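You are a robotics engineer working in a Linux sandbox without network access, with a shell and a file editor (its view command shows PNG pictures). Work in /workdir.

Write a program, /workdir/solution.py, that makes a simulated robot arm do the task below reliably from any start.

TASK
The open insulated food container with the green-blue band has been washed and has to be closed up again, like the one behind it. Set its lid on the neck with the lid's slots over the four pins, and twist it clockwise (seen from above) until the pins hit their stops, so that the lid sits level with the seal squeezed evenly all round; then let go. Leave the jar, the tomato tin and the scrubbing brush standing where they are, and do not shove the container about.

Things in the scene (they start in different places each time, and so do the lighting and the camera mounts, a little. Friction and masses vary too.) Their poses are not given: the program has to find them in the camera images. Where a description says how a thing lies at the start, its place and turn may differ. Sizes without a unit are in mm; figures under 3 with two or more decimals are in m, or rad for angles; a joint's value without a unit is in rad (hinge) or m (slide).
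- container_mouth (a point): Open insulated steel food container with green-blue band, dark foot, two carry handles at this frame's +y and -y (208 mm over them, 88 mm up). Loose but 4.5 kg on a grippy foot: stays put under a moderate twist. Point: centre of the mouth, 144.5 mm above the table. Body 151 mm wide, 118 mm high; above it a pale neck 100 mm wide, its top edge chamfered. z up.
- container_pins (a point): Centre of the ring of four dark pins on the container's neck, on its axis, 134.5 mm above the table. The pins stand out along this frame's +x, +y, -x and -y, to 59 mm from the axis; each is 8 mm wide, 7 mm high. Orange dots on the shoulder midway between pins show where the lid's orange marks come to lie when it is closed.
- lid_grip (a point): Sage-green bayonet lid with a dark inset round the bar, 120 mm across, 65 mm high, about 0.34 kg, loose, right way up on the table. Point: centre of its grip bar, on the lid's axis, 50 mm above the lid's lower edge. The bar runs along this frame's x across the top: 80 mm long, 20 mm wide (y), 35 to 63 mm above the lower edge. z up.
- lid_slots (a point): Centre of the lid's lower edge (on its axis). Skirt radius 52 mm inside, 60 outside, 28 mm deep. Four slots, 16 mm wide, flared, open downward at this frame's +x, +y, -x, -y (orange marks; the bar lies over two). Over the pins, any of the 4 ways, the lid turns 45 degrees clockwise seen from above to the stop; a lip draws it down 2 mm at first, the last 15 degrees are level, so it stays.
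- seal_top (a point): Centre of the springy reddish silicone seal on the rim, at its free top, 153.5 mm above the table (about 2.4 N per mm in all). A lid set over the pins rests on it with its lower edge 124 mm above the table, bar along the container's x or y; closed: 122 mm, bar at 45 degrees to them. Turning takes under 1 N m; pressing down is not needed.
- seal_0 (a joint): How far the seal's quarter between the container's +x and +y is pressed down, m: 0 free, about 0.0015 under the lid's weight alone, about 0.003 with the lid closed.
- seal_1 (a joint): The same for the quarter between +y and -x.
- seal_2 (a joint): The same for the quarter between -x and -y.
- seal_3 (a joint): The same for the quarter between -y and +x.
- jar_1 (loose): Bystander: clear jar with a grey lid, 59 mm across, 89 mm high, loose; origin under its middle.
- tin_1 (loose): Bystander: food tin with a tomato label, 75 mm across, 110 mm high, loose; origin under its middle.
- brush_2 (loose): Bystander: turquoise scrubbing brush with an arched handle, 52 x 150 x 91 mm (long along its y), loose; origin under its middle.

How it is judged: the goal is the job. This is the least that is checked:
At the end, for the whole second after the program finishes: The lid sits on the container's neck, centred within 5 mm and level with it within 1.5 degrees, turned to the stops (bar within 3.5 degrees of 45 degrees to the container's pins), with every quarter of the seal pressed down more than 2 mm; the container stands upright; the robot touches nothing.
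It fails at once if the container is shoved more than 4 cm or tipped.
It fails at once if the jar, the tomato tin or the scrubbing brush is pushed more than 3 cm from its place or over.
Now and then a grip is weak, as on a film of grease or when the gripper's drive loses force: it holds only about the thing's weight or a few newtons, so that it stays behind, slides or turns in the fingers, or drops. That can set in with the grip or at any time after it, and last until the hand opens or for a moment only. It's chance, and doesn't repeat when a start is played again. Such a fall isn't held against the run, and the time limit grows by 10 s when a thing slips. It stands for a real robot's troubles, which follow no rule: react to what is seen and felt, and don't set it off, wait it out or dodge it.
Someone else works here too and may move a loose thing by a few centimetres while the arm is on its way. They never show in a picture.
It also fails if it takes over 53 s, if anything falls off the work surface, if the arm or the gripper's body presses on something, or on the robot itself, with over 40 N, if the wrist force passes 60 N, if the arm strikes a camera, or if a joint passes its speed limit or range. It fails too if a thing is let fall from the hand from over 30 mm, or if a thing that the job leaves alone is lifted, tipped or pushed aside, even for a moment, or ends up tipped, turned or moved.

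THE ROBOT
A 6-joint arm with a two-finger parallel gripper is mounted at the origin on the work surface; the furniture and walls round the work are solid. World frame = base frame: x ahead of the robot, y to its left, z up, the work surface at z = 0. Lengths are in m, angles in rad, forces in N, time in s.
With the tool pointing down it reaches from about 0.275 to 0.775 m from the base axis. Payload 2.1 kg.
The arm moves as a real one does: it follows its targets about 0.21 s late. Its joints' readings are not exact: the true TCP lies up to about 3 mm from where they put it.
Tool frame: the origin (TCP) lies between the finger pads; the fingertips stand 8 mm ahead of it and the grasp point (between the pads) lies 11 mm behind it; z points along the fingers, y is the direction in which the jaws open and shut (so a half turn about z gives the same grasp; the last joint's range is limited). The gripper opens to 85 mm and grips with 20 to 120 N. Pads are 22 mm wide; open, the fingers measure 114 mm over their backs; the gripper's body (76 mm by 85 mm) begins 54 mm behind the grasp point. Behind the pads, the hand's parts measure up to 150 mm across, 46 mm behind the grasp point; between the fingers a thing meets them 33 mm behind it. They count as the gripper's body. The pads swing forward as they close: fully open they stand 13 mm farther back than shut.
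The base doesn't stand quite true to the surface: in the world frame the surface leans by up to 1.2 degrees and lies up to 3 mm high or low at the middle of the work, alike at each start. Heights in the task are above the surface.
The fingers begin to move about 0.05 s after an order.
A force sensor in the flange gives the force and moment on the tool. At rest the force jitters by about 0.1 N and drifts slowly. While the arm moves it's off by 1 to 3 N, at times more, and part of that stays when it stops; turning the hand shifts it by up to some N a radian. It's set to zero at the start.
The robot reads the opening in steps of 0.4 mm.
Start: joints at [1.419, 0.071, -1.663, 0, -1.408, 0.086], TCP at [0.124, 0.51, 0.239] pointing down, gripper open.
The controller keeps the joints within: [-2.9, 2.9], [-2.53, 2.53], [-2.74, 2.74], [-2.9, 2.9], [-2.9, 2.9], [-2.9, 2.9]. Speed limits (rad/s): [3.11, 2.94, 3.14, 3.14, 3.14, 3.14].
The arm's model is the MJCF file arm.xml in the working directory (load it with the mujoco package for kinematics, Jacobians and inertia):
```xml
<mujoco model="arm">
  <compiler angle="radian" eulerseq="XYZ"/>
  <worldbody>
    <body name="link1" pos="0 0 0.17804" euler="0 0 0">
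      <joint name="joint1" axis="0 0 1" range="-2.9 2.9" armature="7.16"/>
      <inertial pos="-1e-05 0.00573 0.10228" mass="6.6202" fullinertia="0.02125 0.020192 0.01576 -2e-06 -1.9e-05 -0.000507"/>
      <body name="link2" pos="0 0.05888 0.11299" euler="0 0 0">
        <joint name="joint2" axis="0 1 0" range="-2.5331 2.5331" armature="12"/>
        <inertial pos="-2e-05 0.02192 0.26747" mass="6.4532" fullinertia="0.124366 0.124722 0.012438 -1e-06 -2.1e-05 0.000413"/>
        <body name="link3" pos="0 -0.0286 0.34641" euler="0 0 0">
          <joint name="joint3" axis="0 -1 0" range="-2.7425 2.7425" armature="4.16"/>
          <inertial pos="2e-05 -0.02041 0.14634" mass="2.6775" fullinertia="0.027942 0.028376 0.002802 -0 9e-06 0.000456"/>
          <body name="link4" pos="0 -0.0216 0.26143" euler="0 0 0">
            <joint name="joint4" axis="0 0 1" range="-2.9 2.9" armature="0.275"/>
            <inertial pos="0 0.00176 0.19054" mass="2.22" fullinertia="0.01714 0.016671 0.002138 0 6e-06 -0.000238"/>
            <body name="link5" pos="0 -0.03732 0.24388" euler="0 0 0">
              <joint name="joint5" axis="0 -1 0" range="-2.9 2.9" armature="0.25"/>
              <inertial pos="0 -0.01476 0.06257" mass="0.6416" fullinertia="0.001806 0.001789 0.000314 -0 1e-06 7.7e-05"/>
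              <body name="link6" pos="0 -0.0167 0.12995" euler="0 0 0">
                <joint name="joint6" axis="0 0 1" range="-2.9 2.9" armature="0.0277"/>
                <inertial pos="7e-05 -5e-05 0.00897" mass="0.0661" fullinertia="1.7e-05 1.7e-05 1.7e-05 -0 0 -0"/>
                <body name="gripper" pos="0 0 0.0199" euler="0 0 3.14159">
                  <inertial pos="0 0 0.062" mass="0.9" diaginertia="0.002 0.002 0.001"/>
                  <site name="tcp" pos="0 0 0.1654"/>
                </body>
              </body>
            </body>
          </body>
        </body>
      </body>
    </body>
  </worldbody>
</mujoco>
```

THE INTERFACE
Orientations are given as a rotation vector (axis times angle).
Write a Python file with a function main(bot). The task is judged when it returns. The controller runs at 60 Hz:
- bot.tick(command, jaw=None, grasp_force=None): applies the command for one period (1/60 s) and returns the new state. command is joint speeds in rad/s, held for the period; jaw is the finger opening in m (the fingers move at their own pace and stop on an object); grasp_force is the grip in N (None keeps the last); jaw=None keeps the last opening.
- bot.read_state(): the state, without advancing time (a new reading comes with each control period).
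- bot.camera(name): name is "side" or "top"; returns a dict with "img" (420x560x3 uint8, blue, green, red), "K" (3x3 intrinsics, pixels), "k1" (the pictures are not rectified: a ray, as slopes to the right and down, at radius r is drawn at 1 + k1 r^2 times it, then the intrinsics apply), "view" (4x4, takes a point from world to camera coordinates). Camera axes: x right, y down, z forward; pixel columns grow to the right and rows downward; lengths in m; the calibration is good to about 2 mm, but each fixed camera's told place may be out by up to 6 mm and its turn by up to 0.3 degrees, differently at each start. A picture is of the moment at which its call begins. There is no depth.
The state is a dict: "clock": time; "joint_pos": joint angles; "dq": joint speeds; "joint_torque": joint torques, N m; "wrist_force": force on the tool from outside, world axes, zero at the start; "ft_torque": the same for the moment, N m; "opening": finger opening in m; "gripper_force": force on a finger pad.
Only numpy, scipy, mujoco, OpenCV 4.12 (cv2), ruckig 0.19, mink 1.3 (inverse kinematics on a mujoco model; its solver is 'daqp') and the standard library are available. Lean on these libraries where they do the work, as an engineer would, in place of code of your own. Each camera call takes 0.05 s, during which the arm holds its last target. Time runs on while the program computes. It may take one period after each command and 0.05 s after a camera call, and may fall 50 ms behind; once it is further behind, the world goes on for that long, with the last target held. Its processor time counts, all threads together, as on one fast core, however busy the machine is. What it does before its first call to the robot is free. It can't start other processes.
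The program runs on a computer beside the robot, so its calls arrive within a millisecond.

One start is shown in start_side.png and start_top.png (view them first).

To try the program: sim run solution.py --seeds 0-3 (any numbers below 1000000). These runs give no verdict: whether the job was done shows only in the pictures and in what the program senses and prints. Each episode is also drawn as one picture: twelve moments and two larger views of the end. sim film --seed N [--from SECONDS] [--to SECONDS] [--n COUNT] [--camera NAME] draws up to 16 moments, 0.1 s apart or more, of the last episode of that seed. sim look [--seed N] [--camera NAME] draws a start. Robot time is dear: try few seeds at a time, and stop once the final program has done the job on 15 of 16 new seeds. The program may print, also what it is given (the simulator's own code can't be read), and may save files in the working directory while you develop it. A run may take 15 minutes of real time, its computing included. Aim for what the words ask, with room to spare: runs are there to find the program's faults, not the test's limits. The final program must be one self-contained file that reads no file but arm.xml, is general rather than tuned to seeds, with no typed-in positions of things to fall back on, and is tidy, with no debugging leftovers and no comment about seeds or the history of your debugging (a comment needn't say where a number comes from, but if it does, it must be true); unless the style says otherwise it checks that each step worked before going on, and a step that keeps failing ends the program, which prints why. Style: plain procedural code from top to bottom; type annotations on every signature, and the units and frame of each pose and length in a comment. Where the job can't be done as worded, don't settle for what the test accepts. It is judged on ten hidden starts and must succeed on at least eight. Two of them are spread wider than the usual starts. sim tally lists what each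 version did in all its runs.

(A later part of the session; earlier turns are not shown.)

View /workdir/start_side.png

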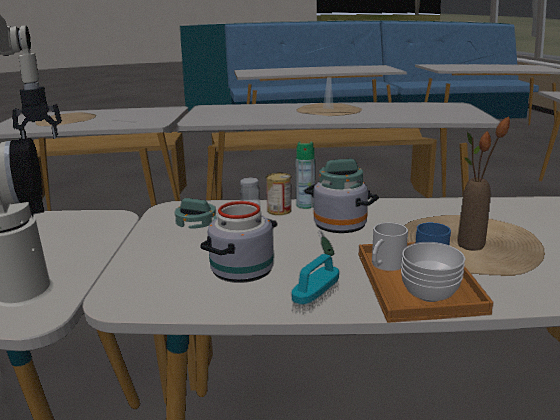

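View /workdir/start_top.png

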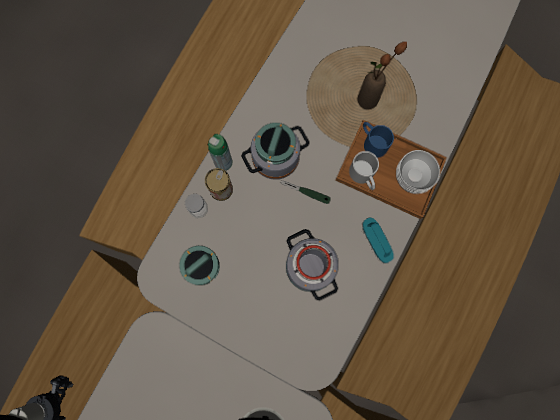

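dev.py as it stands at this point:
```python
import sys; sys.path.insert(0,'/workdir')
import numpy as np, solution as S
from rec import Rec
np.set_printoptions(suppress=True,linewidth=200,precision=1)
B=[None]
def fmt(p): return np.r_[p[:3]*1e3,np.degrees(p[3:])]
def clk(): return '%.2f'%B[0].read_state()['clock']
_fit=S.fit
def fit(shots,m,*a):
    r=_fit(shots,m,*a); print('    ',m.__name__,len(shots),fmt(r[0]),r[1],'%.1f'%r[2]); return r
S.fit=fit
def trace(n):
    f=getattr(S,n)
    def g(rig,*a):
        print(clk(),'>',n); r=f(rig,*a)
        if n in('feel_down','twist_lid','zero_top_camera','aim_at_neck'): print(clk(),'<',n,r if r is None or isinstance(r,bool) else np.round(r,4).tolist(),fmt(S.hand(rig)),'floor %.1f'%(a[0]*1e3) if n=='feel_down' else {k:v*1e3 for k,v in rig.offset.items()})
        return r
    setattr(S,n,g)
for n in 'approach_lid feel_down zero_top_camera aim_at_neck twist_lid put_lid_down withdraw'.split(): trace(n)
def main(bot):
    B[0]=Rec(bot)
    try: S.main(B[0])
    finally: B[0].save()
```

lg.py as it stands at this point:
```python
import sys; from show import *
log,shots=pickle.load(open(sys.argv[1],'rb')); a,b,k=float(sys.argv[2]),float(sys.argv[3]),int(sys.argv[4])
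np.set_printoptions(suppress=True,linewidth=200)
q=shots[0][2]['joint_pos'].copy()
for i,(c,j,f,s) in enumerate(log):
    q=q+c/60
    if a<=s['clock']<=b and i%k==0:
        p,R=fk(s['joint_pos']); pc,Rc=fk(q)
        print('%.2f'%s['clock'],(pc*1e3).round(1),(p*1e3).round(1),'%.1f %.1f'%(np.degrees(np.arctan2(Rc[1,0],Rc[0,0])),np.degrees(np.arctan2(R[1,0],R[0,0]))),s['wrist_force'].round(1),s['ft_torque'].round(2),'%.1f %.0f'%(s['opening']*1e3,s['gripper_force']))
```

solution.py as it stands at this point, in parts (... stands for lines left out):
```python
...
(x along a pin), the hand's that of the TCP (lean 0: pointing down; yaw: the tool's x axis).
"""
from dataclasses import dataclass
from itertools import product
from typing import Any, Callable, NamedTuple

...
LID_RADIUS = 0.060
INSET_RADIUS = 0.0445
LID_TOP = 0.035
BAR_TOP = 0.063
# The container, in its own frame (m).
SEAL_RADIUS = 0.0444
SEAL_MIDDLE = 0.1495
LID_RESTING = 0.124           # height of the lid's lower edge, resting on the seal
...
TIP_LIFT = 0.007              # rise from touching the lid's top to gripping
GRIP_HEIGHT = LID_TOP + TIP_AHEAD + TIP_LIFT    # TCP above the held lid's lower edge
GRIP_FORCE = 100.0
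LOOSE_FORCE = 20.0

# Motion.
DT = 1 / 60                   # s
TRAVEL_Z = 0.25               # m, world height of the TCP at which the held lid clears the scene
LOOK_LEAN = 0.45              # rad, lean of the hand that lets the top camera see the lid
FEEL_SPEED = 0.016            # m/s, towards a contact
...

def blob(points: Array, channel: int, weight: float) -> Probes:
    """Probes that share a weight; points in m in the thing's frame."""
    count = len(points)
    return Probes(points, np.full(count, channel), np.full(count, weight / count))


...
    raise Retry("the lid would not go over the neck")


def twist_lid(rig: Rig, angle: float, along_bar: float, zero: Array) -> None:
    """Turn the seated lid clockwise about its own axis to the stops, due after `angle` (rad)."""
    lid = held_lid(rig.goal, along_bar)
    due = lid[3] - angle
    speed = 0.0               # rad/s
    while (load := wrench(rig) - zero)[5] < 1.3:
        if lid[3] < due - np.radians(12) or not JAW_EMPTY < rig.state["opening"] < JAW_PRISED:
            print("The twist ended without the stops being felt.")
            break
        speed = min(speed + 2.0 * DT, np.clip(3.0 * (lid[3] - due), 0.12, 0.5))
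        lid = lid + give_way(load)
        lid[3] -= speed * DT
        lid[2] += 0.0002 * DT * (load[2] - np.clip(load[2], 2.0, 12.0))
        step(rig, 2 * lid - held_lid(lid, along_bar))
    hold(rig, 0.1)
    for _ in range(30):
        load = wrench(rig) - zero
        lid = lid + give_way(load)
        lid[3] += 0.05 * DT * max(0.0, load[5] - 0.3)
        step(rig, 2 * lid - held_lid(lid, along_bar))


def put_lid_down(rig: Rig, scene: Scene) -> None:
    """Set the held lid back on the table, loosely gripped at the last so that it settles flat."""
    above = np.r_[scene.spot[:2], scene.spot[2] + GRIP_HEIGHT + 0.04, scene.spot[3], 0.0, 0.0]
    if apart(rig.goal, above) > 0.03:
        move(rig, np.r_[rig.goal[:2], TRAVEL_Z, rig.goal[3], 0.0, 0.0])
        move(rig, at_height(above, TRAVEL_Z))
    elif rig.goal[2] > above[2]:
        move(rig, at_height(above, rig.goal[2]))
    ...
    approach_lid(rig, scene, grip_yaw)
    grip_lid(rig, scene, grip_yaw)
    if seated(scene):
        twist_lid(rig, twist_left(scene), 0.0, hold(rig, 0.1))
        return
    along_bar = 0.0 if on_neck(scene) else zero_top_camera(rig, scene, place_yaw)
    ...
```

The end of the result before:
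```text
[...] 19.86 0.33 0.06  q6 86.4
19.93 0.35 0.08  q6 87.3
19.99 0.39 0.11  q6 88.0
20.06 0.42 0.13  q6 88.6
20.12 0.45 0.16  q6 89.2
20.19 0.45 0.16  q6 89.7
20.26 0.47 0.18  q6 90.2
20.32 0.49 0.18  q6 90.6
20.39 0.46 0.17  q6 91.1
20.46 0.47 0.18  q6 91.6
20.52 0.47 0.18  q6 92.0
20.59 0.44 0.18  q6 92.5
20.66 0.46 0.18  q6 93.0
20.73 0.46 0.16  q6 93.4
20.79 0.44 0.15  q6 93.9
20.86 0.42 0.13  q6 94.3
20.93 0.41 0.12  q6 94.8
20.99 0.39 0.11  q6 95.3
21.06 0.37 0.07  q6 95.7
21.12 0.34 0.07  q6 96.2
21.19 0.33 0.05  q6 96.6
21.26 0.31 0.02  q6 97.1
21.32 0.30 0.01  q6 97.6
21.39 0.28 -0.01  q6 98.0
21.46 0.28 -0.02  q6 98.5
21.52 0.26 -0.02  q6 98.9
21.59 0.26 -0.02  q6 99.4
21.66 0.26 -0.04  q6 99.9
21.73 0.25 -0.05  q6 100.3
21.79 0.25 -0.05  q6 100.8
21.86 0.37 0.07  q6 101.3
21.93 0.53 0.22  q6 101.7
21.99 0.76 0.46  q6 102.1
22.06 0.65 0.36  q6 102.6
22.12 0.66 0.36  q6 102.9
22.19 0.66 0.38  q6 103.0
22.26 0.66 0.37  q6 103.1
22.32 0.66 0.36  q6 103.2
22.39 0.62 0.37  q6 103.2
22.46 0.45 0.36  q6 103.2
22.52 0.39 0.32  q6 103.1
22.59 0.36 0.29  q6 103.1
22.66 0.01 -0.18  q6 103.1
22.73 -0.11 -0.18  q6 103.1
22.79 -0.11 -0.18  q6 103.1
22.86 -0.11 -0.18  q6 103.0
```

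View /workdir/pics/part_0_1.png

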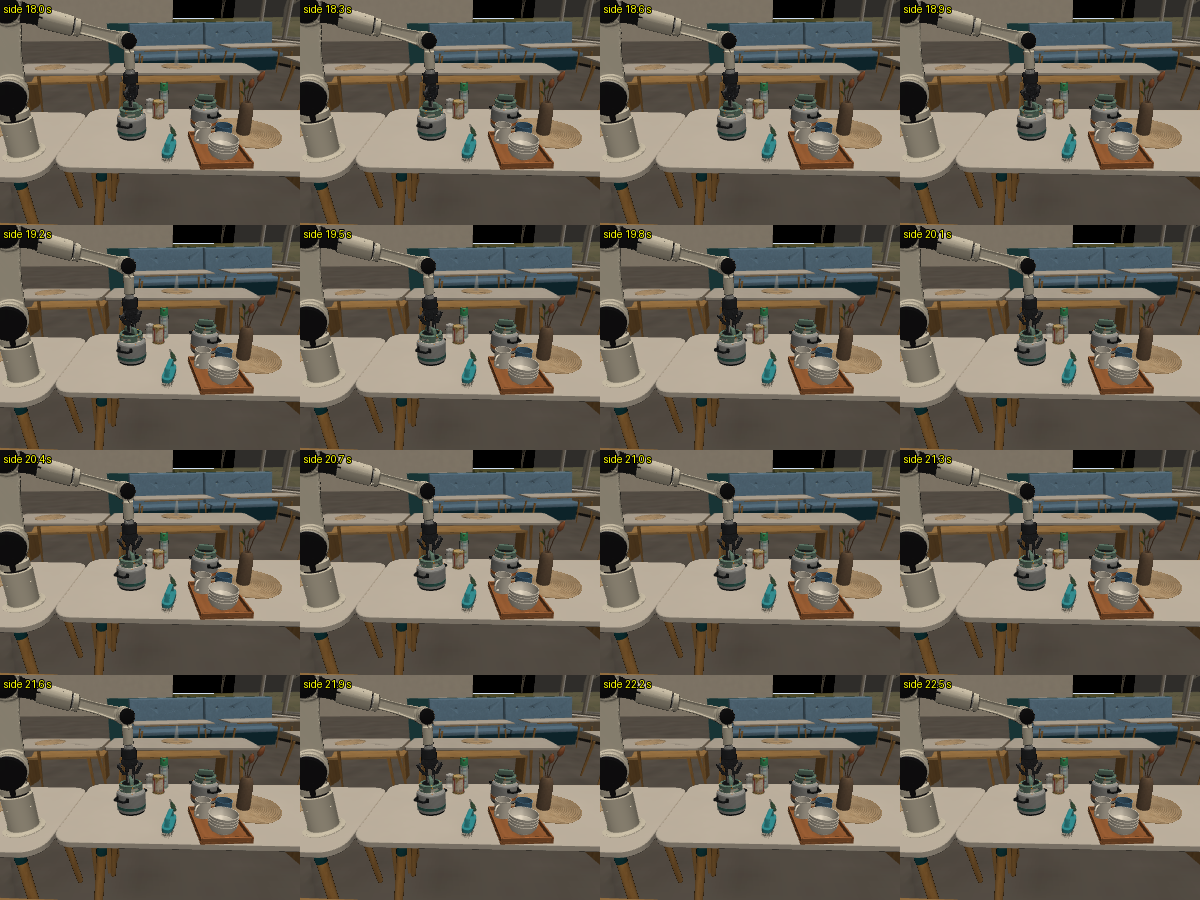

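```bash
cd /workdir; python - <<'E'
s=open('solution.py').read()
a=s.index("def twist_lid("); b=s.index("def put_lid_down")
s=s[:a]+'''def twist_lid(rig: Rig, angle: float, along_bar: float, zero: Array) -> None:
    """Turn the seated lid clockwise about its own axis to the stops, due after `angle` (rad).

    The seal is kept squeezed so that the lips pass under the pins without dragging the container.
    """
    lid = held_lid(rig.goal, along_bar)
    due = lid[3] - angle
    speed = 0.0               # rad/s
    for tick in count():
        load = wrench(rig) - zero
        left = hand(rig)[3] - due
        if load[5] > (STOP_TORQUE if left < np.radians(6) else JAM_TORQUE):
            break
        if left < -np.radians(8) or not JAW_EMPTY < rig.state["opening"] < JAW_PRISED:
            print("The twist ended without the stops being felt.")
            break
        if tick * DT > 0.5:
            speed = min(speed + 2.0 * DT, np.clip(3.0 * (lid[3] - due), 0.1, 0.45))
        lid = lid + give_way(load)
        lid[2] += DT * np.clip(0.0004 * (load[2] - SQUEEZE), -0.003, 0.003)
        lid[3] -= speed * DT
        step(rig, 2 * lid - held_lid(lid, along_bar))
    lid[3] = hand(rig)[3]
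    step(rig, 2 * lid - held_lid(lid, along_bar))
    hold(rig, 0.3)


'''+s[b:]
s=s.replace("import product","import count, product").replace("    count = len(points)\n    return Probes(points, np.full(count, channel), np.full(count, weight / count))","    return Probes(points, np.full(len(points), channel), np.full(len(points), weight / len(points)))")
s=s.replace("LOOSE_FORCE = 20.0\n","""LOOSE_FORCE = 20.0
SQUEEZE = 14.0                # N on the seal while turning
STOP_TORQUE = 0.5             # N m that means the stops, where they are due
JAM_TORQUE = 1.1              # N m that ends the twist anywhere
""")
s=s.replace("twist_lid(rig, twist_left(scene), 0.0, hold(rig, 0.1))","twist_lid(rig, twist_left(scene), 0.0, hold(rig, 0.1) - shift(np.array([0, 0, LID_WEIGHT])))")
s=s.replace("BAR_TOP = 0.063\n","BAR_TOP = 0.063\nLID_WEIGHT = 3.3              # N\n")
open('solution.py','w').write(s)
E
sim run dev.py --seeds 1-2; python lg.py data/run_793340.pkl 17.5 23 5
```

```text
seed 1: ran (26.27 s, 0.16 s of it while the program computed)
  peaks (forces smoothed over 0.04 s; joint_speed as a share of its limit): {'wrist_N': 22.3, 'joint_speed': 0.55}
  printed:
         seal_model 1 [518.  -73.7   0.    0.    0.    0. ] [ 2.  -0.7] 83.7
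         handles_model 1 [518.  -73.7   0.  -50.6   0.    0. ] [-51.9] 161.6
         lid_model 1 [527.8 136.8   0.  -86.7   0.    0. ] [ -0.2  -0.2 -89. ] 19.9
         lid_model 1 [527.9 136.7   0.3 -86.7   0.    0. ] [ 0.1 -0.  -0.   0. ] 20.0
    0.10 > approach_lid
         lid_model 1 [527.9 136.8   0.  -86.7   0.    0. ] [ 0.1 -0. ] 15.8
         lid_model 1 [527.9 136.7   0.  -86.5   0.    0. ] [-0.  -0.1  0.2] 15.8
    4.45 > feel_down
    7.32 < feel_down [-2.499, -0.2199, 25.2673, 0.0517, 1.2974, -0.0306] [528.3 136.8  41.9  93.5   0.   -0. ] floor 11.0
    8.38 > zero_top_camera
         lid_model 1 [521.5 148.5  85.3 -50.5   6.5 -25. ] [-3.8  6.3] 12.5
    11.58 < zero_top_camera -0.0067 [509.1 131.7 129.8 -50.5   6.5 -25. ] {'top': array([-3.8,  6.3,  0. ]), 'side': array([0., 0., 0.])}
    11.58 > aim_at_neck
         lid_model 1 [527.  -82.8 199.4 -50.5  -1.   -0.9] [ 6.2  3.1 -1.4] 17.0
         seal_model 1 [520.8 -79.3   0.2 -50.6   0.    0. ] [-1.2 -0.2] 82.3
         seal_model 1 [520.7 -79.3   0.2 -50.6   0.    0. ] [-0.1  0. ] 82.5
         seal_model 2 [521.2 -80.    0.4 -50.6   0.    0. ] [-0.6 -0.1  0.1] 82.7
    14.22 < aim_at_neck True [526.5 -84.2 250.5 -50.5  -0.   -0. ] {'top': array([-3.8,  6.3,  0. ]), 'side': array([ 4.9, -3.8, -3. ])}
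    15.19 > feel_down
    18.06 < feel_down [-0.7844, 1.0452, 9.3821, 0.1535, 0.339, -0.0076] [525.9 -85.3 168.7 -50.6  -0.   -0. ] floor 158.4
    18.06 > twist_lid
    21.44 < twist_lid None [520.1 -86.2 166.8 -95.8  -0.   -0. ] {'top': array([-3.8,  6.3,  0. ]), 'side': array([ 4.9, -3.8, -3. ])}
    21.94 > withdraw
         seal_model 1 [ 756.1 -293.7    0.4    0.     0.     0. ] [0.1 1.3] 21.2
         handles_model 1 [521.5 -78.7   0.4 -50.1   0.    0. ] [0.3 1.3 0.5] 164.6
         lid_model 1 [521.  -80.3 124.4  84.8   0.    0. ] [-0.8 -3.1 87.1] 20.2
         lid_model 1 [521.3 -80.3 121.5  84.8   0.    0. ] [ 0.   0.1  0.  -0.1] 20.2
         lid_model 2 [521.  -80.3 122.1  84.3   0.    0. ] [-0.3  0.  -0.5 -2.3] 20.4
    The lid is closed.
    /workdir/data/run_793340.pkl
seed 2: ran (25.92 s, 0.13 s of it while the program computed)
  peaks (forces smoothed over 0.04 s; joint_speed as a share of its limit): {'wrist_N': 24.65, 'joint_speed': 0.54}; upsets: ['lid was moved 19 mm at 3.3 s']
  printed:
         seal_model 1 [539.8 189.6   0.    0.    0.    0. ] [-0.2  1.6] 82.0
         handles_model 1 [539.8 189.6   0.   26.4   0.    0. ] [27.1] 160.5
         lid_model 1 [ 436.7 -211.8    0.    86.6    0.     0. ] [ 1.7 -0.8 88.9] 21.1
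         lid_model 1 [ 437.2 -212.8   -9.6   86.7    0.     0. ] [ 0.1 -0.   0.1 -0.5] 21.2
    0.10 > approach_lid
         lid_model 1 [ 453.3 -221.1    0.    86.6    0.     0. ] [16.6 -9.3] 17.8
         lid_model 1 [ 453.4 -220.7    0.    85.5    0.     0. ] [ 0.1  0.5 -1.1] 17.9
    5.20 > feel_down
    8.23 < feel_down [-2.5875, 3.0686, 27.8315, 0.5843, 1.269, -0.0617] [ 453.7 -220.8   39.2   85.5   -0.    -0. ] floor 11.0
    9.30 > zero_top_camera
         lid_model 1 [ 457.9 -221.9   83.7   26.4  -11.3  -23.2] [ 3.2 -0.6] 13.8
    11.62 < zero_top_camera 0.0003 [ 435.7 -212.2  126.8   26.4  -11.3  -23.2] {'top': array([ 3.2, -0.6,  0. ]), 'side': array([0., 0., 0.])}
    11.62 > aim_at_neck
         lid_model 1 [536.3 191.8 208.   26.3   0.   -0. ] [-2.1 -5.6 -0.1] 15.3
         seal_model 1 [535.8 191.3   1.7  26.4   0.    0. ] [-1.3 -1.7] 65.6
         seal_model 1 [535.5 191.5   1.7  26.4   0.    0. ] [-0.3 -0. ] 65.2
         seal_model 2 [536.3 189.8   2.   26.4   0.    0. ] [-0.3 -0.4  0.4] 73.1
    14.62 < aim_at_neck True [536.8 189.1 250.6  26.3  -0.    0. ] {'top': array([ 3.2, -0.6,  0. ]), 'side': array([-0.8,  2.5,  5.3])}
    15.57 > feel_down
    18.42 < feel_down [0.4702, 1.3209, 9.6392, 0.2639, 0.0865, 0.0015] [535.  188.8 170.8  26.4   0.   -0. ] floor 160.0
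    18.42 > twist_lid
    21.67 < twist_lid None [533.9 187.9 168.9 -18.    0.   -0. ] {'top': array([ 3.2, -0.6,  0. ]), 'side': array([-0.8,  2.5,  5.3])}
    22.17 > withdraw
         seal_model 1 [ 755.7 -294.8    2.     0.     0.     0. ] [-3.3  0.2] 22.1
         handles_model 1 [536.6 189.1   2.   26.5   0.    0. ] [ 0.3 -0.8  0.1] 160.2
         lid_model 1 [536.1 189.7 126.  -17.6   0.    0. ] [ -3.9   0.6 -18.1] 21.1
         lid_model 1 [536.2 189.8 125.3 -17.6   0.    0. ] [-0. -0.  0. -0.] 21.1
         lid_model 2 [536.4 190.3 123.7 -17.6   0.    0. ] [-0.   0.1  0.  -2.4] 17.1
    The lid is closed.
    /workdir/data/run_841932.pkl
seed 1 drawn, picture: /workdir/pics/film_13_1.png
seed 2 drawn, picture: /workdir/pics/film_13_2.png
2 run
17.57 [525.5 -85.3 170.2] [525.8 -85.3 173.8] -50.6 -50.6 [-9.4  5.4 -3.6] [ 0.02  0.05 -0.1 ] 18.1 98
17.66 [525.5 -85.3 168.9] [525.8 -85.3 172.5] -50.6 -50.6 [-9.9  5.3 -2.4] [ 0.06  0.13 -0.11] 18.1 98
17.74 [525.5 -85.3 167.6] [525.8 -85.3 171.3] -50.6 -50.6 [-9.9  6.2 -0.4] [ 0.09  0.27 -0.09] 18.1 98
17.82 [525.5 -85.2 166.2] [525.8 -85.3 170.2] -50.6 -50.6 [-10.4   6.3   2.6] [ 0.12  0.42 -0.08] 18.1 99
17.91 [525.4 -85.2 169.7] [525.9 -85.3 169. ] -50.6 -50.6 [-10.4   5.7   5.2] [ 0.15  0.48 -0.08] 18.1 99
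17.99 [525.4 -85.2 169.7] [525.9 -85.3 168.6] -50.6 -50.6 [-10.2   5.7   5.7] [ 0.16  0.35 -0.1 ] 18.1 99
18.07 [525.4 -85.2 169.7] [525.9 -85.3 168.7] -50.6 -50.6 [-8.9  5.7  5.9] [ 0.15  0.11 -0.11] 18.1 99
18.16 [525.4 -85.2 169.5] [525.9 -85.3 168.9] -50.6 -50.6 [-8.6  5.   5.4] [ 0.13  0.06 -0.11] 18.1 99
18.24 [525.4 -85.2 169.3] [525.8 -85.3 169.1] -50.6 -50.6 [-8.1  5.   5.1] [ 0.12 -0.04 -0.13] 18.1 99
18.32 [525.4 -85.2 169.1] [525.8 -85.3 169.2] -50.6 -50.6 [-8.1  4.8  4.7] [ 0.1  -0.07 -0.13] 18.1 99
18.41 [525.4 -85.2 168.9] [525.7 -85.3 169.3] -50.6 -50.6 [-8.2  4.8  4.6] [ 0.12 -0.03 -0.12] 18.1 99
18.49 [525.4 -85.2 168.7] [525.7 -85.3 169.3] -50.6 -50.6 [-8.7  5.   4.6] [ 0.12  0.   -0.14] 18.1 99
18.57 [525.4 -85.2 168.5] [525.7 -85.3 169.3] -50.6 -50.6 [-8.4  5.   4.4] [ 0.13  0.01 -0.12] 18.1 99
18.66 [525.4 -85.3 168.3] [525.7 -85.3 169.3] -51.1 -50.6 [-8.5  4.9  4.5] [ 0.14  0.01 -0.09] 18.1 99
18.74 [525.3 -85.4 168.1] [525.7 -85.3 169.3] -52.3 -50.7 [-9.6  4.2  4.3] [ 0.03  0.24 -0.05] 18.1 99
18.82 [525.1 -85.5 167.9] [525.7 -85.3 169.3] -54.3 -51.3 [-9.4  4.4  4.6] [ 0.06  0.26 -0.04] 18.1 99
18.91 [524.8 -85.6 167.7] [525.6 -85.4 169. ] -56.5 -52.4 [-9.4  3.9  4.9] [ 0.04  0.28 -0.03] 18.1 99
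18.99 [524.6 -85.8 167.5] [525.4 -85.5 168.6] -58.6 -54.0 [-9.4  4.5  5.7] [ 0.04  0.29 -0.01] 18.1 99
19.07 [524.4 -85.9 167.4] [525.2 -85.7 168.4] -60.8 -55.9 [-9.6  4.3  5.7] [ 0.06  0.29 -0.01] 18.1 99
19.16 [524.1 -86.  167.2] [525.  -85.8 168.3] -62.9 -57.9 [-10.3   4.9   6.2] [ 0.06  0.32 -0.  ] 18.1 99
19.24 [523.8 -86.1 167.1] [524.8 -85.9 168.2] -65.1 -60.0 [-9.1  5.3  7. ] [ 0.06  0.31 -0.  ] 18.1 99
19.32 [523.6 -86.2 166.9] [524.6 -86.  168.1] -67.2 -62.2 [-9.2  5.3  6.6] [ 0.08  0.32 -0.01] 18.1 99
19.41 [523.3 -86.3 166.8] [524.3 -86.1 168. ] -69.4 -64.3 [-9.1  5.2  6.7] [ 0.08  0.32 -0.02] 18.1 99
19.49 [523.  -86.4 166.7] [524.1 -86.2 167.9] -71.5 -66.4 [-9.4  5.7  7.7] [ 0.08  0.33 -0.03] 18.1 99
19.57 [522.8 -86.4 166.6] [523.8 -86.3 167.8] -73.7 -68.6 [-9.1  6.5  7.3] [ 0.11  0.32 -0.  ] 18.1 99
19.66 [522.5 -86.5 166.5] [523.6 -86.4 167.7] -75.8 -70.7 [-10.3   6.8   8.1] [ 0.1   0.33 -0.03] 18.1 99
19.74 [522.2 -86.5 166.4] [523.3 -86.5 167.6] -78.0 -72.9 [-9.7  6.1  7.7] [ 0.12  0.33 -0.01] 18.1 99
19.82 [521.9 -86.6 166.3] [523.1 -86.5 167.5] -80.1 -75.0 [-8.9  6.3  8.1] [ 0.12  0.34 -0.02] 18.1 99
19.91 [521.6 -86.6 166.2] [522.8 -86.6 167.4] -82.3 -77.2 [-8.6  7.5  8.3] [ 0.13  0.33 -0.01] 18.1 99
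19.99 [521.3 -86.6 166.1] [522.5 -86.6 167.3] -84.4 -79.3 [-9.2  7.1  8.3] [ 0.13  0.33 -0.01] 18.1 100
20.07 [521.  -86.6 166. ] [522.2 -86.7 167.3] -86.6 -81.5 [-9.7  7.3  8.4] [ 0.15  0.33 -0.01] 18.1 100
20.16 [520.8 -86.6 166. ] [522.  -86.7 167.2] -88.6 -83.6 [-8.7  8.5  8.9] [ 0.15  0.33 -0.01] 18.1 100
20.24 [520.5 -86.6 165.9] [521.7 -86.7 167.2] -90.2 -85.7 [-9.   8.   8.5] [ 0.15  0.33 -0.02] 18.1 100
20.32 [520.4 -86.5 165.8] [521.4 -86.7 167.1] -91.4 -87.7 [-8.3  8.3  8.4] [ 0.17  0.32 -0.02] 18.1 100
20.41 [520.2 -86.5 165.8] [521.2 -86.7 167.1] -92.3 -89.3 [-8.2  8.8  8.7] [ 0.18  0.31 -0.03] 18.1 100
20.49 [520.1 -86.5 165.7] [521.  -86.6 167. ] -93.1 -90.7 [-8.   8.2  8.9] [ 0.18  0.31 -0.03] 18.1 100
20.57 [520.  -86.5 165.7] [520.9 -86.6 167. ] -93.6 -91.8 [-7.9  7.9  9.5] [ 0.17  0.29 -0.02] 18.1 100
20.66 [519.9 -86.4 165.6] [520.8 -86.6 166.9] -94.1 -92.6 [-7.9  7.3 10.2] [ 0.18  0.32 -0.02] 18.1 100
20.74 [519.8 -86.4 165.6] [520.7 -86.6 166.9] -94.6 -93.3 [-8.4  8.  10.8] [ 0.18  0.33 -0.04] 18.1 100
20.82 [519.7 -86.4 165.6] [520.6 -86.6 166.9] -95.1 -93.9 [-8.3  8.  10.7] [ 0.2   0.33 -0.04] 18.1 100
20.91 [519.6 -86.3 165.6] [520.5 -86.6 166.9] -95.6 -94.4 [-8.4  8.1  9.8] [ 0.2   0.33 -0.03] 18.1 100
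20.99 [519.5 -86.3 165.6] [520.4 -86.6 166.9] -96.0 -94.9 [-8.   9.2  9.9] [0.34 0.39 0.04] 18.1 100
21.07 [519.4 -86.2 165.6] [520.2 -86.5 166.8] -96.5 -95.3 [-8.3 11.1 10.6] [0.88 0.37 0.25] 18.1 100
21.16 [519.4 -86.1 165.6] [520.1 -86.3 166.8] -95.6 -95.8 [-7.1 13.1  9.5] [1.21 0.24 0.51] 18.1 100
21.24 [519.4 -86.1 165.6] [520.1 -86.2 166.8] -95.6 -96.0 [-6.2 12.2  9.3] [1.06 0.18 0.37] 18.1 100
21.32 [519.4 -86.1 165.6] [520.1 -86.2 166.8] -95.6 -95.9 [-6.4 12.1  9.4] [1.   0.16 0.25] 18.1 100
21.41 [519.4 -86.1 165.6] [520.1 -86.2 166.8] -95.6 -95.8 [-6.5 12.1  9.5] [0.99 0.17 0.16] 18.1 100
21.49 [519.4 -86.1 165.6] [520.1 -86.2 166.8] -95.6 -95.7 [-6.7 12.1  9.7] [0.98 0.16 0.1 ] 18.1 100
21.57 [519.4 -86.1 165.6] [519.8 -86.2 166.3] -95.6 -95.7 [-6.9  9.   0.1] [ 0.05  0.05 -0.15] 29.0 0
21.66 [519.4 -86.1 165.6] [519.5 -86.2 166. ] -95.6 -95.7 [-6.9  8.9  0.2] [ 0.05  0.04 -0.17] 41.5 0
21.74 [519.4 -86.1 165.6] [519.5 -86.2 166. ] -95.6 -95.7 [-7.1  8.9  0.1] [ 0.04  0.03 -0.17] 49.8 0
21.82 [519.4 -86.1 165.6] [519.5 -86.3 166. ] -95.6 -95.7 [-6.7  9.1  0.4] [ 0.04  0.03 -0.16] 50.1 0
21.91 [519.4 -86.1 165.6] [519.5 -86.3 166. ] -95.6 -95.7 [-6.9  8.9  0.2] [ 0.04  0.04 -0.16] 50.1 0
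21.99 [519.4 -86.1 165.7] [519.5 -86.3 166. ] -95.6 -95.6 [-6.9  8.9  0.2] [ 0.04  0.03 -0.16] 50.1 0
22.07 [519.4 -86.1 168.7] [519.6 -86.2 166. ] -95.6 -95.6 [-6.7  8.9  0.2] [ 0.04  0.04 -0.16] 50.1 0
22.16 [519.4 -86.1 178.7] [519.5 -86.1 166.1] -95.6 -95.6 [-6.6  9.1 -0.2] [ 0.04  0.04 -0.16] 50.1 0
22.24 [519.4 -86.1 195.8] [518.8 -86.1 168.9] -95.6 -95.6 [-6.5  9.2 -0.5] [ 0.04  0.05 -0.16] 50.1 0
22.32 [519.4 -86.1 215.6] [518.8 -86.1 177.9] -95.6 -95.6 [-7.1  9.4 -1.5] [ 0.05  0.04 -0.18] 50.1 0
22.41 [519.4 -86.1 233.6] [519.5 -86.1 192.9] -95.6 -95.6 [-7.6  8.8 -1.1] [ 0.05  0.03 -0.17] 50.1 0
22.49 [519.4 -86.1 245.4] [520.1 -86.1 210.4] -95.6 -95.6 [-7.8  8.6  1.3] [ 0.04  0.04 -0.18] 50.1 0
22.57 [519.4 -86.1 249.6] [520.5 -86.2 227. ] -95.6 -95.6 [-6.9 10.6  0.8] [ 0.05  0.03 -0.18] 50.1 0
22.66 [519.4 -86.1 250. ] [520.7 -86.2 239.2] -95.6 -95.6 [-7.1  8.7  1.1] [ 0.05  0.04 -0.17] 50.1 0
22.74 [519.4 -85.5 250. ] [520.4 -86.2 245.5] -95.6 -95.6 [-6.9  8.8  0.2] [ 0.05  0.03 -0.17] 50.1 0
22.82 [519.4 -81.2 250. ] [519.8 -86.1 247.8] -95.6 -95.6 [-6.8  8.9  0.3] [ 0.04  0.04 -0.16] 50.1 0
22.91 [519.1 -70.1 250. ] [519.5 -84.9 248.6] -95.6 -95.6 [-6.8  9.1  0.2] [ 0.02  0.03 -0.16] 50.1 0
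22.99 [518.  -51.7 250. ] [519.7 -80.5 249.6] -95.6 -95.7 [-7.3  8.4  0.5] [-0.01  0.04 -0.18] 50.1 0
```

View /workdir/pics/film_13_2.png

```bash
cd /workdir; sim run dev.py --seeds 3-8 > /tmp/o1.txt; cat /tmp/o1.txt
```

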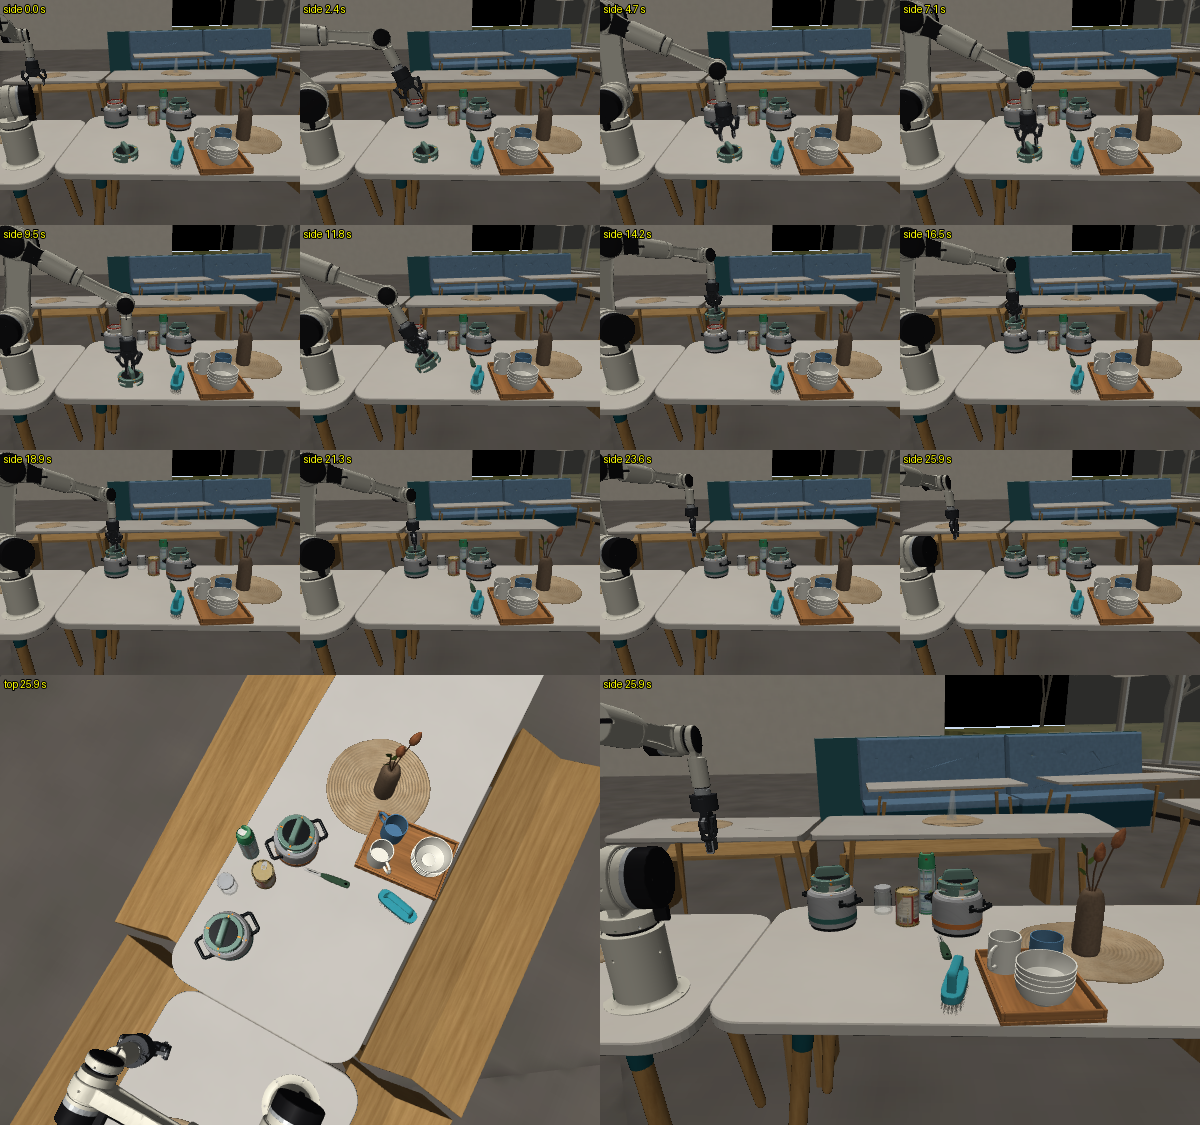

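```text
seed 3: ran (26.32 s, 0.22 s of it while the program computed)
  peaks (forces smoothed over 0.04 s; joint_speed as a share of its limit): {'wrist_N': 25.16, 'joint_speed': 0.56}; upsets: ['lid was moved 25 mm at 1.6 s']
  printed:
         seal_model 1 [ 504.  -220.6    0.     0.     0.     0. ] [ 0.  -0.6] 73.5
         handles_model 1 [ 504.  -220.6    0.    90.4    0.     0. ] [92.8] 162.3
         lid_model 1 [519.5  63.2   0.   -2.4   0.    0. ] [ 0.5  1.2 -2.4] 21.0
         lid_model 1 [519.5  63.2   0.   -2.4   0.    0. ] [0. 0. 0. 0.] 21.0
    0.10 > approach_lid
         lid_model 1 [506.8  84.8   0.   -2.4   0.    0. ] [-12.7  21.5] 15.8
         lid_model 1 [506.8  84.8   0.   -3.3   0.    0. ] [-0.   0.1 -0.9] 15.9
    4.65 > feel_down
    7.55 < feel_down [-5.6038, -0.261, 25.3305, 0.6939, 1.1364, 0.1706] [507.2  85.   41.4  -3.2   0.   -0. ] floor 11.0
    8.62 > zero_top_camera
         lid_model 1 [508.4  80.1  86.1 -89.6   4.3 -25.4] [ 0.  -5.9] 13.2
    11.22 < zero_top_camera -0.0009 [487.8  81.6 129.2 -89.6   4.3 -25.4] {'top': array([ 0. , -5.9,  0. ]), 'side': array([0., 0., 0.])}
    11.22 > aim_at_neck
         lid_model 1 [ 506.2 -215.8  200.1  -89.5   -0.2   -0. ] [ 2.4  2.8 -0.2] 23.2
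         seal_model 1 [ 503.8 -214.9   -0.6   90.4    0.     0. ] [-0.1  0.6] 83.0
         seal_model 1 [ 503.8 -214.9   -0.5   90.4    0.     0. ] [-0.  -0.1] 83.7
         seal_model 2 [ 504.  -214.8   -0.6   90.4    0.     0. ] [ 0.1  0.  -0. ] 78.3
    14.02 < aim_at_neck True [ 504.5 -214.7  250.6  -89.5    0.     0. ] {'top': array([ 0. , -5.9,  0. ]), 'side': array([ 1.7, -2. , -2.6])}
    14.98 > feel_down
    17.88 < feel_down [-0.1315, 0.7481, 9.7055, 0.0608, 0.3145, -0.0023] [ 504.4 -215.9  167.2  -89.6    0.     0. ] floor 157.4
    17.88 > twist_lid
    21.20 < twist_lid None [ 503.4 -215.7  165.4 -134.3    0.     0. ] {'top': array([ 0. , -5.9,  0. ]), 'side': array([ 1.7, -2. , -2.6])}
    21.70 > withdraw
         seal_model 1 [ 758.5 -294.2   -0.6    0.     0.     0. ] [-0.5  0.8] 18.9
         handles_model 1 [ 503.4 -214.4   -0.6   89.5    0.     0. ] [-0.6  0.3 -0.9] 155.4
         lid_model 1 [868.3 -21.1   0.   -8.4   0.    0. ] [ 1.3  0.9 -8.7] 11.5
         lid_model 1 [831.8 -24.8 111.3  -8.5   0.    0. ] [-1.5 -0.6 -0.   5.6] 20.2
         lid_model 1 [ 504.6 -215.6  123.4   46.1    0.     0. ] [-1.1  0.1 47.3] 20.8
         lid_model 1 [ 504.8 -215.9  121.8   46.     0.     0. ] [ 0.  -0.1 -0.  -0.1] 20.8
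         lid_model 2 [ 504.5 -215.8  120.    45.4    0.     0. ] [-0.4  0.2 -0.7 -3.3] 21.6
    The lid is closed.
    /workdir/data/run_266845.pkl
seed 4: ran (26.43 s, 0.15 s of it while the program computed)
  peaks (forces smoothed over 0.04 s; joint_speed as a share of its limit): {'wrist_N': 24.98, 'joint_speed': 0.51}
  printed:
         seal_model 1 [462.9  63.3   0.    0.    0.    0. ] [0.9 1.3] 85.0
         handles_model 1 [462.9  63.3   0.   13.6   0.    0. ] [14.] 138.0
         lid_model 1 [ 505.3 -163.9    0.   -23.4    0.     0. ] [  1.3  -0.9 -24. ] 21.7
         lid_model 1 [ 506.4 -164.8  -11.8  -23.5    0.     0. ] [ 0.2 -0.1 -0.1 -0.6] 21.8
    0.10 > approach_lid
         lid_model 1 [ 505.9 -163.9    0.   -23.4    0.     0. ] [ 0.5 -0.1] 18.6
         lid_model 1 [ 506.1 -163.8    0.   -23.6    0.     0. ] [ 0.2  0.1 -0.2] 18.6
    5.07 > feel_down
    8.13 < feel_down [-3.3431, 3.3583, 26.2906, 1.0767, 0.5736, 0.048] [ 506.6 -163.9   38.7  -23.6   -0.    -0. ] floor 11.0
    9.20 > zero_top_camera
         lid_model 1 [ 501.4 -156.2   82.   103.5   -7.9  -24.5] [-5.1  2.9] 14.2
    12.22 < zero_top_camera 0.0056 [ 487.7 -157.9  126.5  103.5   -7.9  -24.5] {'top': array([-5.1,  2.9,  0. ]), 'side': array([0., 0., 0.])}
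    12.22 > aim_at_neck
         lid_model 1 [468.7  58.6 200.1 103.5  -1.6  -0.4] [0.8 2.3 1.6] 18.9
         seal_model 1 [466.5  62.1   2.   13.6   0.    0. ] [-2.1 -2.2] 77.7
         seal_model 1 [466.5  62.    2.   13.6   0.    0. ] [0.1 0. ] 78.3
         seal_model 2 [467.3  60.5   2.4  13.6   0.    0. ] [-0.7  0.   0.4] 80.3
    14.85 < aim_at_neck True [469.7  54.2 250.2 103.5  -0.   -0. ] {'top': array([-5.1,  2.9,  0. ]), 'side': array([ 0.3, -1.1, -2.1])}
    15.80 > feel_down
    18.70 < feel_down [-1.9679, -0.9044, 9.6393, 0.1251, 0.4921, 0.008] [468.9  55.1 170.1 103.6   0.    0. ] floor 160.4
    18.70 > twist_lid
    21.93 < twist_lid None [463.6  56.3 168.4  59.5   0.    0. ] {'top': array([-5.1,  2.9,  0. ]), 'side': array([ 0.3, -1.1, -2.1])}
    22.43 > withdraw
         seal_model 1 [ 739.9 -323.1    2.4    0.     0.     0. ] [13.9 25.9] 15.5
         handles_model 1 [468.2  60.7   2.4  13.7   0.    0. ] [1.  0.3 0.1] 134.5
         lid_model 1 [467.9  60.3 126.4  59.6   0.    0. ] [ 1.1  0.2 61.2] 23.8
         lid_model 1 [468.5  61.5 114.5  59.6   0.    0. ] [-0.   0.2 -0.  -0.6] 24.0
         lid_model 2 [467.5  60.6 123.4  59.5   0.    0. ] [-0.6  0.1 -0.1 -2.9] 21.4
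    The lid is closed.
    /workdir/data/run_803736.pkl
seed 5: ran (28.27 s, 0.14 s of it while the program computed)
  peaks (forces smoothed over 0.04 s; joint_speed as a share of its limit): {'wrist_N': 20.24, 'joint_speed': 0.55}
  printed:
         seal_model 1 [ 451.9 -241.4    0.     0.     0.     0. ] [-1.1 -0.4] 84.2
         handles_model 1 [ 451.9 -241.4    0.   -88.1    0.     0. ] [-90.5] 131.9
         lid_model 1 [599.1  24.1   0.  -53.    0.    0. ] [  2.1   1.1 -54.4] 22.0
         lid_model 1 [599.8  24.4  -4.8 -52.8   0.    0. ] [ 0.  -0.   0.2 -0.2] 22.1
    0.10 > approach_lid
         lid_model 1 [599.   24.2   0.  -53.    0.    0. ] [-0.1  0. ] 15.9
         lid_model 1 [599.1  24.2   0.  -53.3   0.    0. ] [ 0.1  0.  -0.3] 16.0
    4.70 > feel_down
    7.72 < feel_down [-3.4026, 1.4759, 21.4874, -0.0959, 1.092, -0.0916] [599.5  24.2  39.5 126.7   0.   -0. ] floor 11.0
    8.78 > zero_top_camera
         lid_model 1 [602.9  22.4  84.9   1.9   1.  -25.8] [ 0.7 -1.7] 12.7
    11.78 < zero_top_camera 0.0019 [579.6  23.3 127.3   1.9   1.  -25.8] {'top': array([ 0.7, -1.7,  0. ]), 'side': array([0., 0., 0.])}
    11.78 > aim_at_neck
         lid_model 1 [ 451.7 -237.4  205.8    2.     0.    -1. ] [-1.  -3.8 -1. ] 19.5
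         seal_model 1 [ 452.1 -240.7   -1.6  -88.1    0.     0. ] [1.3 1.7] 85.9
         seal_model 1 [ 451.9 -240.7   -1.8  -88.1    0.     0. ] [-0.1  0.2] 85.7
         seal_model 2 [ 451.3 -239.9   -1.9  -88.1    0.     0. ] [ 0.1 -0.3 -0.3] 85.0
    14.48 < aim_at_neck True [ 450.  -239.   250.2    2.     0.    -0. ] {'top': array([ 0.7, -1.7,  0. ]), 'side': array([-0.2,  1.5,  3.6])}
    15.50 > feel_down
    18.30 < feel_down [-1.3062, -0.5677, 9.8381, 0.052, 0.306, 0.0303] [ 449.7 -240.2  167.4    1.9    0.     0. ] floor 156.1
    18.30 > twist_lid
    The twist ended without the stops being felt.
    23.08 < twist_lid None [ 450.5 -239.   166.1  -51.4    0.     0. ] {'top': array([ 0.7, -1.7,  0. ]), 'side': array([-0.2,  1.5,  3.6])}
    23.58 > withdraw
         seal_model 1 [ 752.1 -295.4   -1.9    0.     0.     0. ] [-0.9 -0.4] 18.2
         handles_model 1 [ 451.3 -239.1   -1.9  -96.2    0.     0. ] [ 0.   0.8 -8.3] 128.3
         lid_model 1 [ 450.5 -239.3  122.1  -51.3    0.     0. ] [ -0.8   0.9 -52.6] 22.5
         lid_model 1 [ 450.8 -240.3  115.9  -51.2    0.     0. ] [-0.  -0.2  0.  -0.3] 22.6
         lid_model 2 [ 450.7 -239.7  119.1  -51.2    0.     0. ] [ 0.1 -0.   0.1 -3. ] 21.9
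    The lid is closed.
    /workdir/data/run_927892.pkl
seed 6: ran (26.77 s, 0.23 s of it while the program computed)
  peaks (forces smoothed over 0.04 s; joint_speed as a share of its limit): {'wrist_N': 23.06, 'joint_speed': 0.55}
  printed:
         seal_model 1 [509.3 114.9   0.    0.    0.    0. ] [-0.7 -1.1] 69.0
         handles_model 1 [509.3 114.9   0.  -19.4   0.    0. ] [-19.9] 115.2
         lid_model 1 [ 525.6 -170.4    0.   -59.8    0.     0. ] [  0.6  -1.4 -61.4] 18.9
         lid_model 1 [ 526.5 -170.8   -7.6  -59.8    0.     0. ] [ 0.1  0.   0.  -0.4] 18.9
    0.10 > approach_lid
         lid_model 1 [ 525.5 -170.3    0.   -59.8    0.     0. ] [-0.2  0.1] 15.3
         lid_model 1 [ 525.5 -170.2    0.   -59.5    0.     0. ] [-0.   0.1  0.3] 15.3
    5.12 > feel_down
    8.20 < feel_down [-2.6122, 3.0263, 24.9506, 0.2243, 1.185, -0.1112] [ 525.9 -170.3   38.5  120.5   -0.    -0. ] floor 11.0
    9.27 > zero_top_camera
         lid_model 1 [ 528.6 -173.8   84.   -19.3   -7.9  -24.5] [-0.1 -2.5] 11.4
    12.42 < zero_top_camera 0.0021 [ 506.9 -164.3  126.3  -19.3   -7.9  -24.5] {'top': array([-0.1, -2.5,  0. ]), 'side': array([0., 0., 0.])}
    12.42 > aim_at_neck
         lid_model 1 [514.7 116.5 208.4 -19.4  -0.3  -1. ] [ 4.3 -6.5 -1.1] 14.8
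         seal_model 1 [509.7 117.9   1.7 -19.4   0.    0. ] [-0.  -1.8] 75.2
         seal_model 1 [509.6 118.    1.7 -19.4   0.    0. ] [-0.1  0. ] 75.0
         seal_model 2 [509.2 116.9   2.  -19.4   0.    0. ] [-0.2 -0.4  0.3] 72.1
    15.17 < aim_at_neck True [507.7 117.2 250.4 -19.4  -0.   -0. ] {'top': array([-0.1, -2.5,  0. ]), 'side': array([5. , 0. , 6.1])}
    16.12 > feel_down
    18.98 < feel_down [-1.377, 0.0317, 9.6838, 0.0673, 0.3411, 0.0033] [507.6 117.7 170.3 -19.4   0.    0. ] floor 160.0
    18.98 > twist_lid
    22.37 < twist_lid None [508.2 118.6 168.8 -64.5   0.    0. ] {'top': array([-0.1, -2.5,  0. ]), 'side': array([5. , 0. , 6.1])}
    22.87 > withdraw
         seal_model 1 [ 856.6 -261.6    2.     0.     0.     0. ] [-1.4  3.4] 9.3
         handles_model 1 [508.7 117.2   2.  -19.1   0.    0. ] [-0.5  0.3  0.2] 108.4
         lid_model 1 [856.7 -13.5   0.  -63.8   0.    0. ] [  1.7   2.5 -65.5] 10.9
         lid_model 1 [819.8 -20.8 111.6 -63.9   0.    0. ] [-1.4 -2.9 -0.1  5.6] 19.2
         lid_model 1 [509.3 116.6 126.  -64.9   0.    0. ] [ -0.2  -0.  -66.6] 20.8
         lid_model 1 [509.3 116.6 125.6 -64.8   0.    0. ] [-0. -0.  0. -0.] 20.8
         lid_model 2 [509.7 116.9 123.  -64.5   0.    0. ] [ 0.2 -0.1  0.4 -3. ] 19.9
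    The lid is closed.
    /workdir/data/run_239868.pkl
seed 7: ran (26.33 s, 0.13 s of it while the program computed)
  peaks (forces smoothed over 0.04 s; joint_speed as a share of its limit): {'wrist_N': 21.44, 'joint_speed': 0.55}
  printed:
         seal_model 1 [ 377.7 -206.7    0.     0.     0.     0. ] [-0.3  1.3] 85.8
         handles_model 1 [ 377.7 -206.7    0.    33.7    0.     0. ] [34.6] 140.8
         lid_model 1 [531.4 150.3   0.  -61.1   0.    0. ] [  0.4   1.3 -62.8] 23.3
         lid_model 1 [531.9 150.8  -3.9 -61.    0.    0. ] [ 0.1 -0.   0.1 -0.2] 23.3
    0.10 > approach_lid
         lid_model 1 [531.4 150.3   0.  -61.1   0.    0. ] [0. 0.] 19.1
         lid_model 1 [531.4 150.3   0.  -61.1   0.    0. ] [ 0.  0. -0.] 19.1
    4.42 > feel_down
    7.28 < feel_down [-2.2366, 0.1314, 24.6099, -0.2635, 1.1273, -0.0344] [531.8 150.5  41.8 118.9   0.   -0. ] floor 11.0
    8.35 > zero_top_camera
         lid_model 1 [532.9 149.2  87.   33.7   7.  -24.8] [-0.9 -2.1] 14.3
    10.93 < zero_top_camera 0.0014 [512.8 144.9 129.6  33.7   7.  -24.8] {'top': array([-0.9, -2.1,  0. ]), 'side': array([0., 0., 0.])}
    10.93 > aim_at_neck
         lid_model 1 [ 375.6 -203.2  199.4   33.8    0.4   -0.6] [-3.7  2.9 -0.8] 25.0
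         seal_model 1 [ 379.  -202.7    5.4   33.7    0.     0. ] [-0.6 -5.7] 87.3
         seal_model 1 [ 379.  -202.7    5.4   33.7    0.     0. ] [0. 0.] 87.5
         seal_model 2 [ 378.5 -204.2    6.    33.7    0.     0. ] [-0.2  0.4  0.6] 86.6
    13.93 < aim_at_neck True [ 378.1 -204.8  250.2   33.8   -0.     0. ] {'top': array([-0.9, -2.1,  0. ]), 'side': array([-3.7,  0.8, -2.8])}
    14.87 > feel_down
    17.73 < feel_down [-0.385, 1.5884, 10.3814, 0.198, 0.2716, -0.0235] [ 377.6 -205.2  174.2   33.7    0.    -0. ] floor 164.0
    17.73 > twist_lid
    21.18 < twist_lid None [ 376.1 -203.8  172.6  -11.7    0.    -0. ] {'top': array([-0.9, -2.1,  0. ]), 'side': array([-3.7,  0.8, -2.8])}
    21.68 > withdraw
         seal_model 1 [ 742.4 -320.2    6.     0.     0.     0. ] [13.4 25.8] 13.7
         handles_model 1 [ 378.3 -204.1    6.    33.8    0.     0. ] [-0.1  0.1  0.1] 133.8
         lid_model 1 [ 378.5 -203.5  130.   -11.3    0.     0. ] [ -0.4   1.4 -11.6] 23.1
         lid_model 1 [ 378.4 -204.8  120.2  -11.2    0.     0. ] [-0.  -0.1  0.1 -0.5] 23.2
         lid_model 2 [ 378.4 -203.8  126.8  -11.5    0.     0. ] [-0.   0.1 -0.1 -3.3] 21.6
    The lid is closed.
    /workdir/data/run_278964.pkl
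seed 8: ran (26.31 s, 0.17 s of it while the program computed)
  peaks (forces smoothed over 0.04 s; joint_speed as a share of its limit): {'wrist_N': 22.74, 'joint_speed': 0.55}; upsets: ['lid was moved 16 mm at 3.4 s']
  printed:
         seal_model 1 [406.2 124.6   0.    0.    0.    0. ] [ 1.2 -0.4] 84.1
         handles_model 1 [406.2 124.6   0.   23.9   0.    0. ] [24.6] 134.4
         lid_model 1 [ 489.1 -261.2    0.   -84.6    0.     0. ] [  0.1  -2.2 -86.9] 18.7
         lid_model 1 [ 489.8 -262.1   -6.7  -84.5    0.     0. ] [ 0.2  0.   0.1 -0.3] 18.8
    0.10 > approach_lid
         lid_model 1 [ 498.1 -247.2    0.   -84.6    0.     0. ] [ 9. 14.] 14.7
         lid_model 1 [ 497.8 -247.5    0.   -84.     0.     0. ] [-0.3 -0.3  0.6] 14.9
    5.23 > feel_down
    8.33 < feel_down [-2.3664, 1.6508, 24.4181, 0.3843, 1.0397, -0.0634] [ 498.2 -247.7   38.2   96.    -0.    -0. ] floor 11.0
    9.40 > zero_top_camera
         lid_model 1 [ 502.3 -251.7   84.3   24.   -11.5  -23.1] [-1.4 -5.8] 11.8
    11.85 < zero_top_camera 0.0054 [ 480.4 -239.   126.    24.   -11.5  -23.1] {'top': array([-1.4, -5.8,  0. ]), 'side': array([0., 0., 0.])}
    11.85 > aim_at_neck
         lid_model 1 [410.9 128.  201.2  23.9   0.1  -0.2] [ 3.3  0.9 -0.2] 14.4
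         seal_model 1 [407.1 132.    3.1  23.9   0.    0. ] [-1.3 -3.2] 72.3
         seal_model 1 [407.1 132.    3.1  23.9   0.    0. ] [-0. -0.] 72.5
         seal_model 2 [407.2 130.1   3.6  23.9   0.    0. ] [-0.5 -0.2  0.6] 78.1
    14.84 < aim_at_neck True [403.2 127.6 250.2  23.9  -0.   -0. ] {'top': array([-1.4, -5.8,  0. ]), 'side': array([ 2.7, -1.8, -0.9])}
    15.79 > feel_down
    18.66 < feel_down [-0.4338, 0.7836, 10.3521, 0.157, 0.2667, -0.0103] [401.9 127.2 171.9  24.    0.    0. ] floor 161.6
    18.66 > twist_lid
    22.01 < twist_lid None [400.8 130.2 170.1 -21.    0.    0. ] {'top': array([-1.4, -5.8,  0. ]), 'side': array([ 2.7, -1.8, -0.9])}
    22.51 > withdraw
         seal_model 1 [ 756.4 -296.3    3.6    0.     0.     0. ] [ 0.4 -4.3] 19.4
         handles_model 1 [406.4 129.5   3.6  23.7   0.    0. ] [-0.8 -0.7 -0.3] 133.7
         lid_model 1 [888.1 -47.7   0.  -45.2   0.    0. ] [  3.1  -1.7 -46.4] 10.8
         lid_model 1 [845.8 -48.5 118.4 -45.1   0.    0. ] [-1.5 -0.4  0.1  5.9] 18.4
         lid_model 1 [407.7 129.4 127.6 -21.3   0.    0. ] [  0.7  -2.7 -21.8] 18.9
         lid_model 1 [407.2 128.  137.4 -21.3   0.    0. ] [-0.2 -0.1 -0.   0.5] 19.0
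         lid_model 2 [407.3 129.8 125.2 -21.3   0.    0. ] [-0.4  0.1  0.  -2.4] 15.2
    The lid is closed.
    /workdir/data/run_827303.pkl
seed 3 drawn, picture: /workdir/pics/film_19_3.png
seed 4 drawn, picture: /workdir/pics/film_19_4.png
seed 5 drawn, picture: /workdir/pics/film_19_5.png
seed 6 drawn, picture: /workdir/pics/film_19_6.png
seed 7 drawn, picture: /workdir/pics/film_19_7.png
seed 8 drawn, picture: /workdir/pics/film_19_8.png
6 run
```

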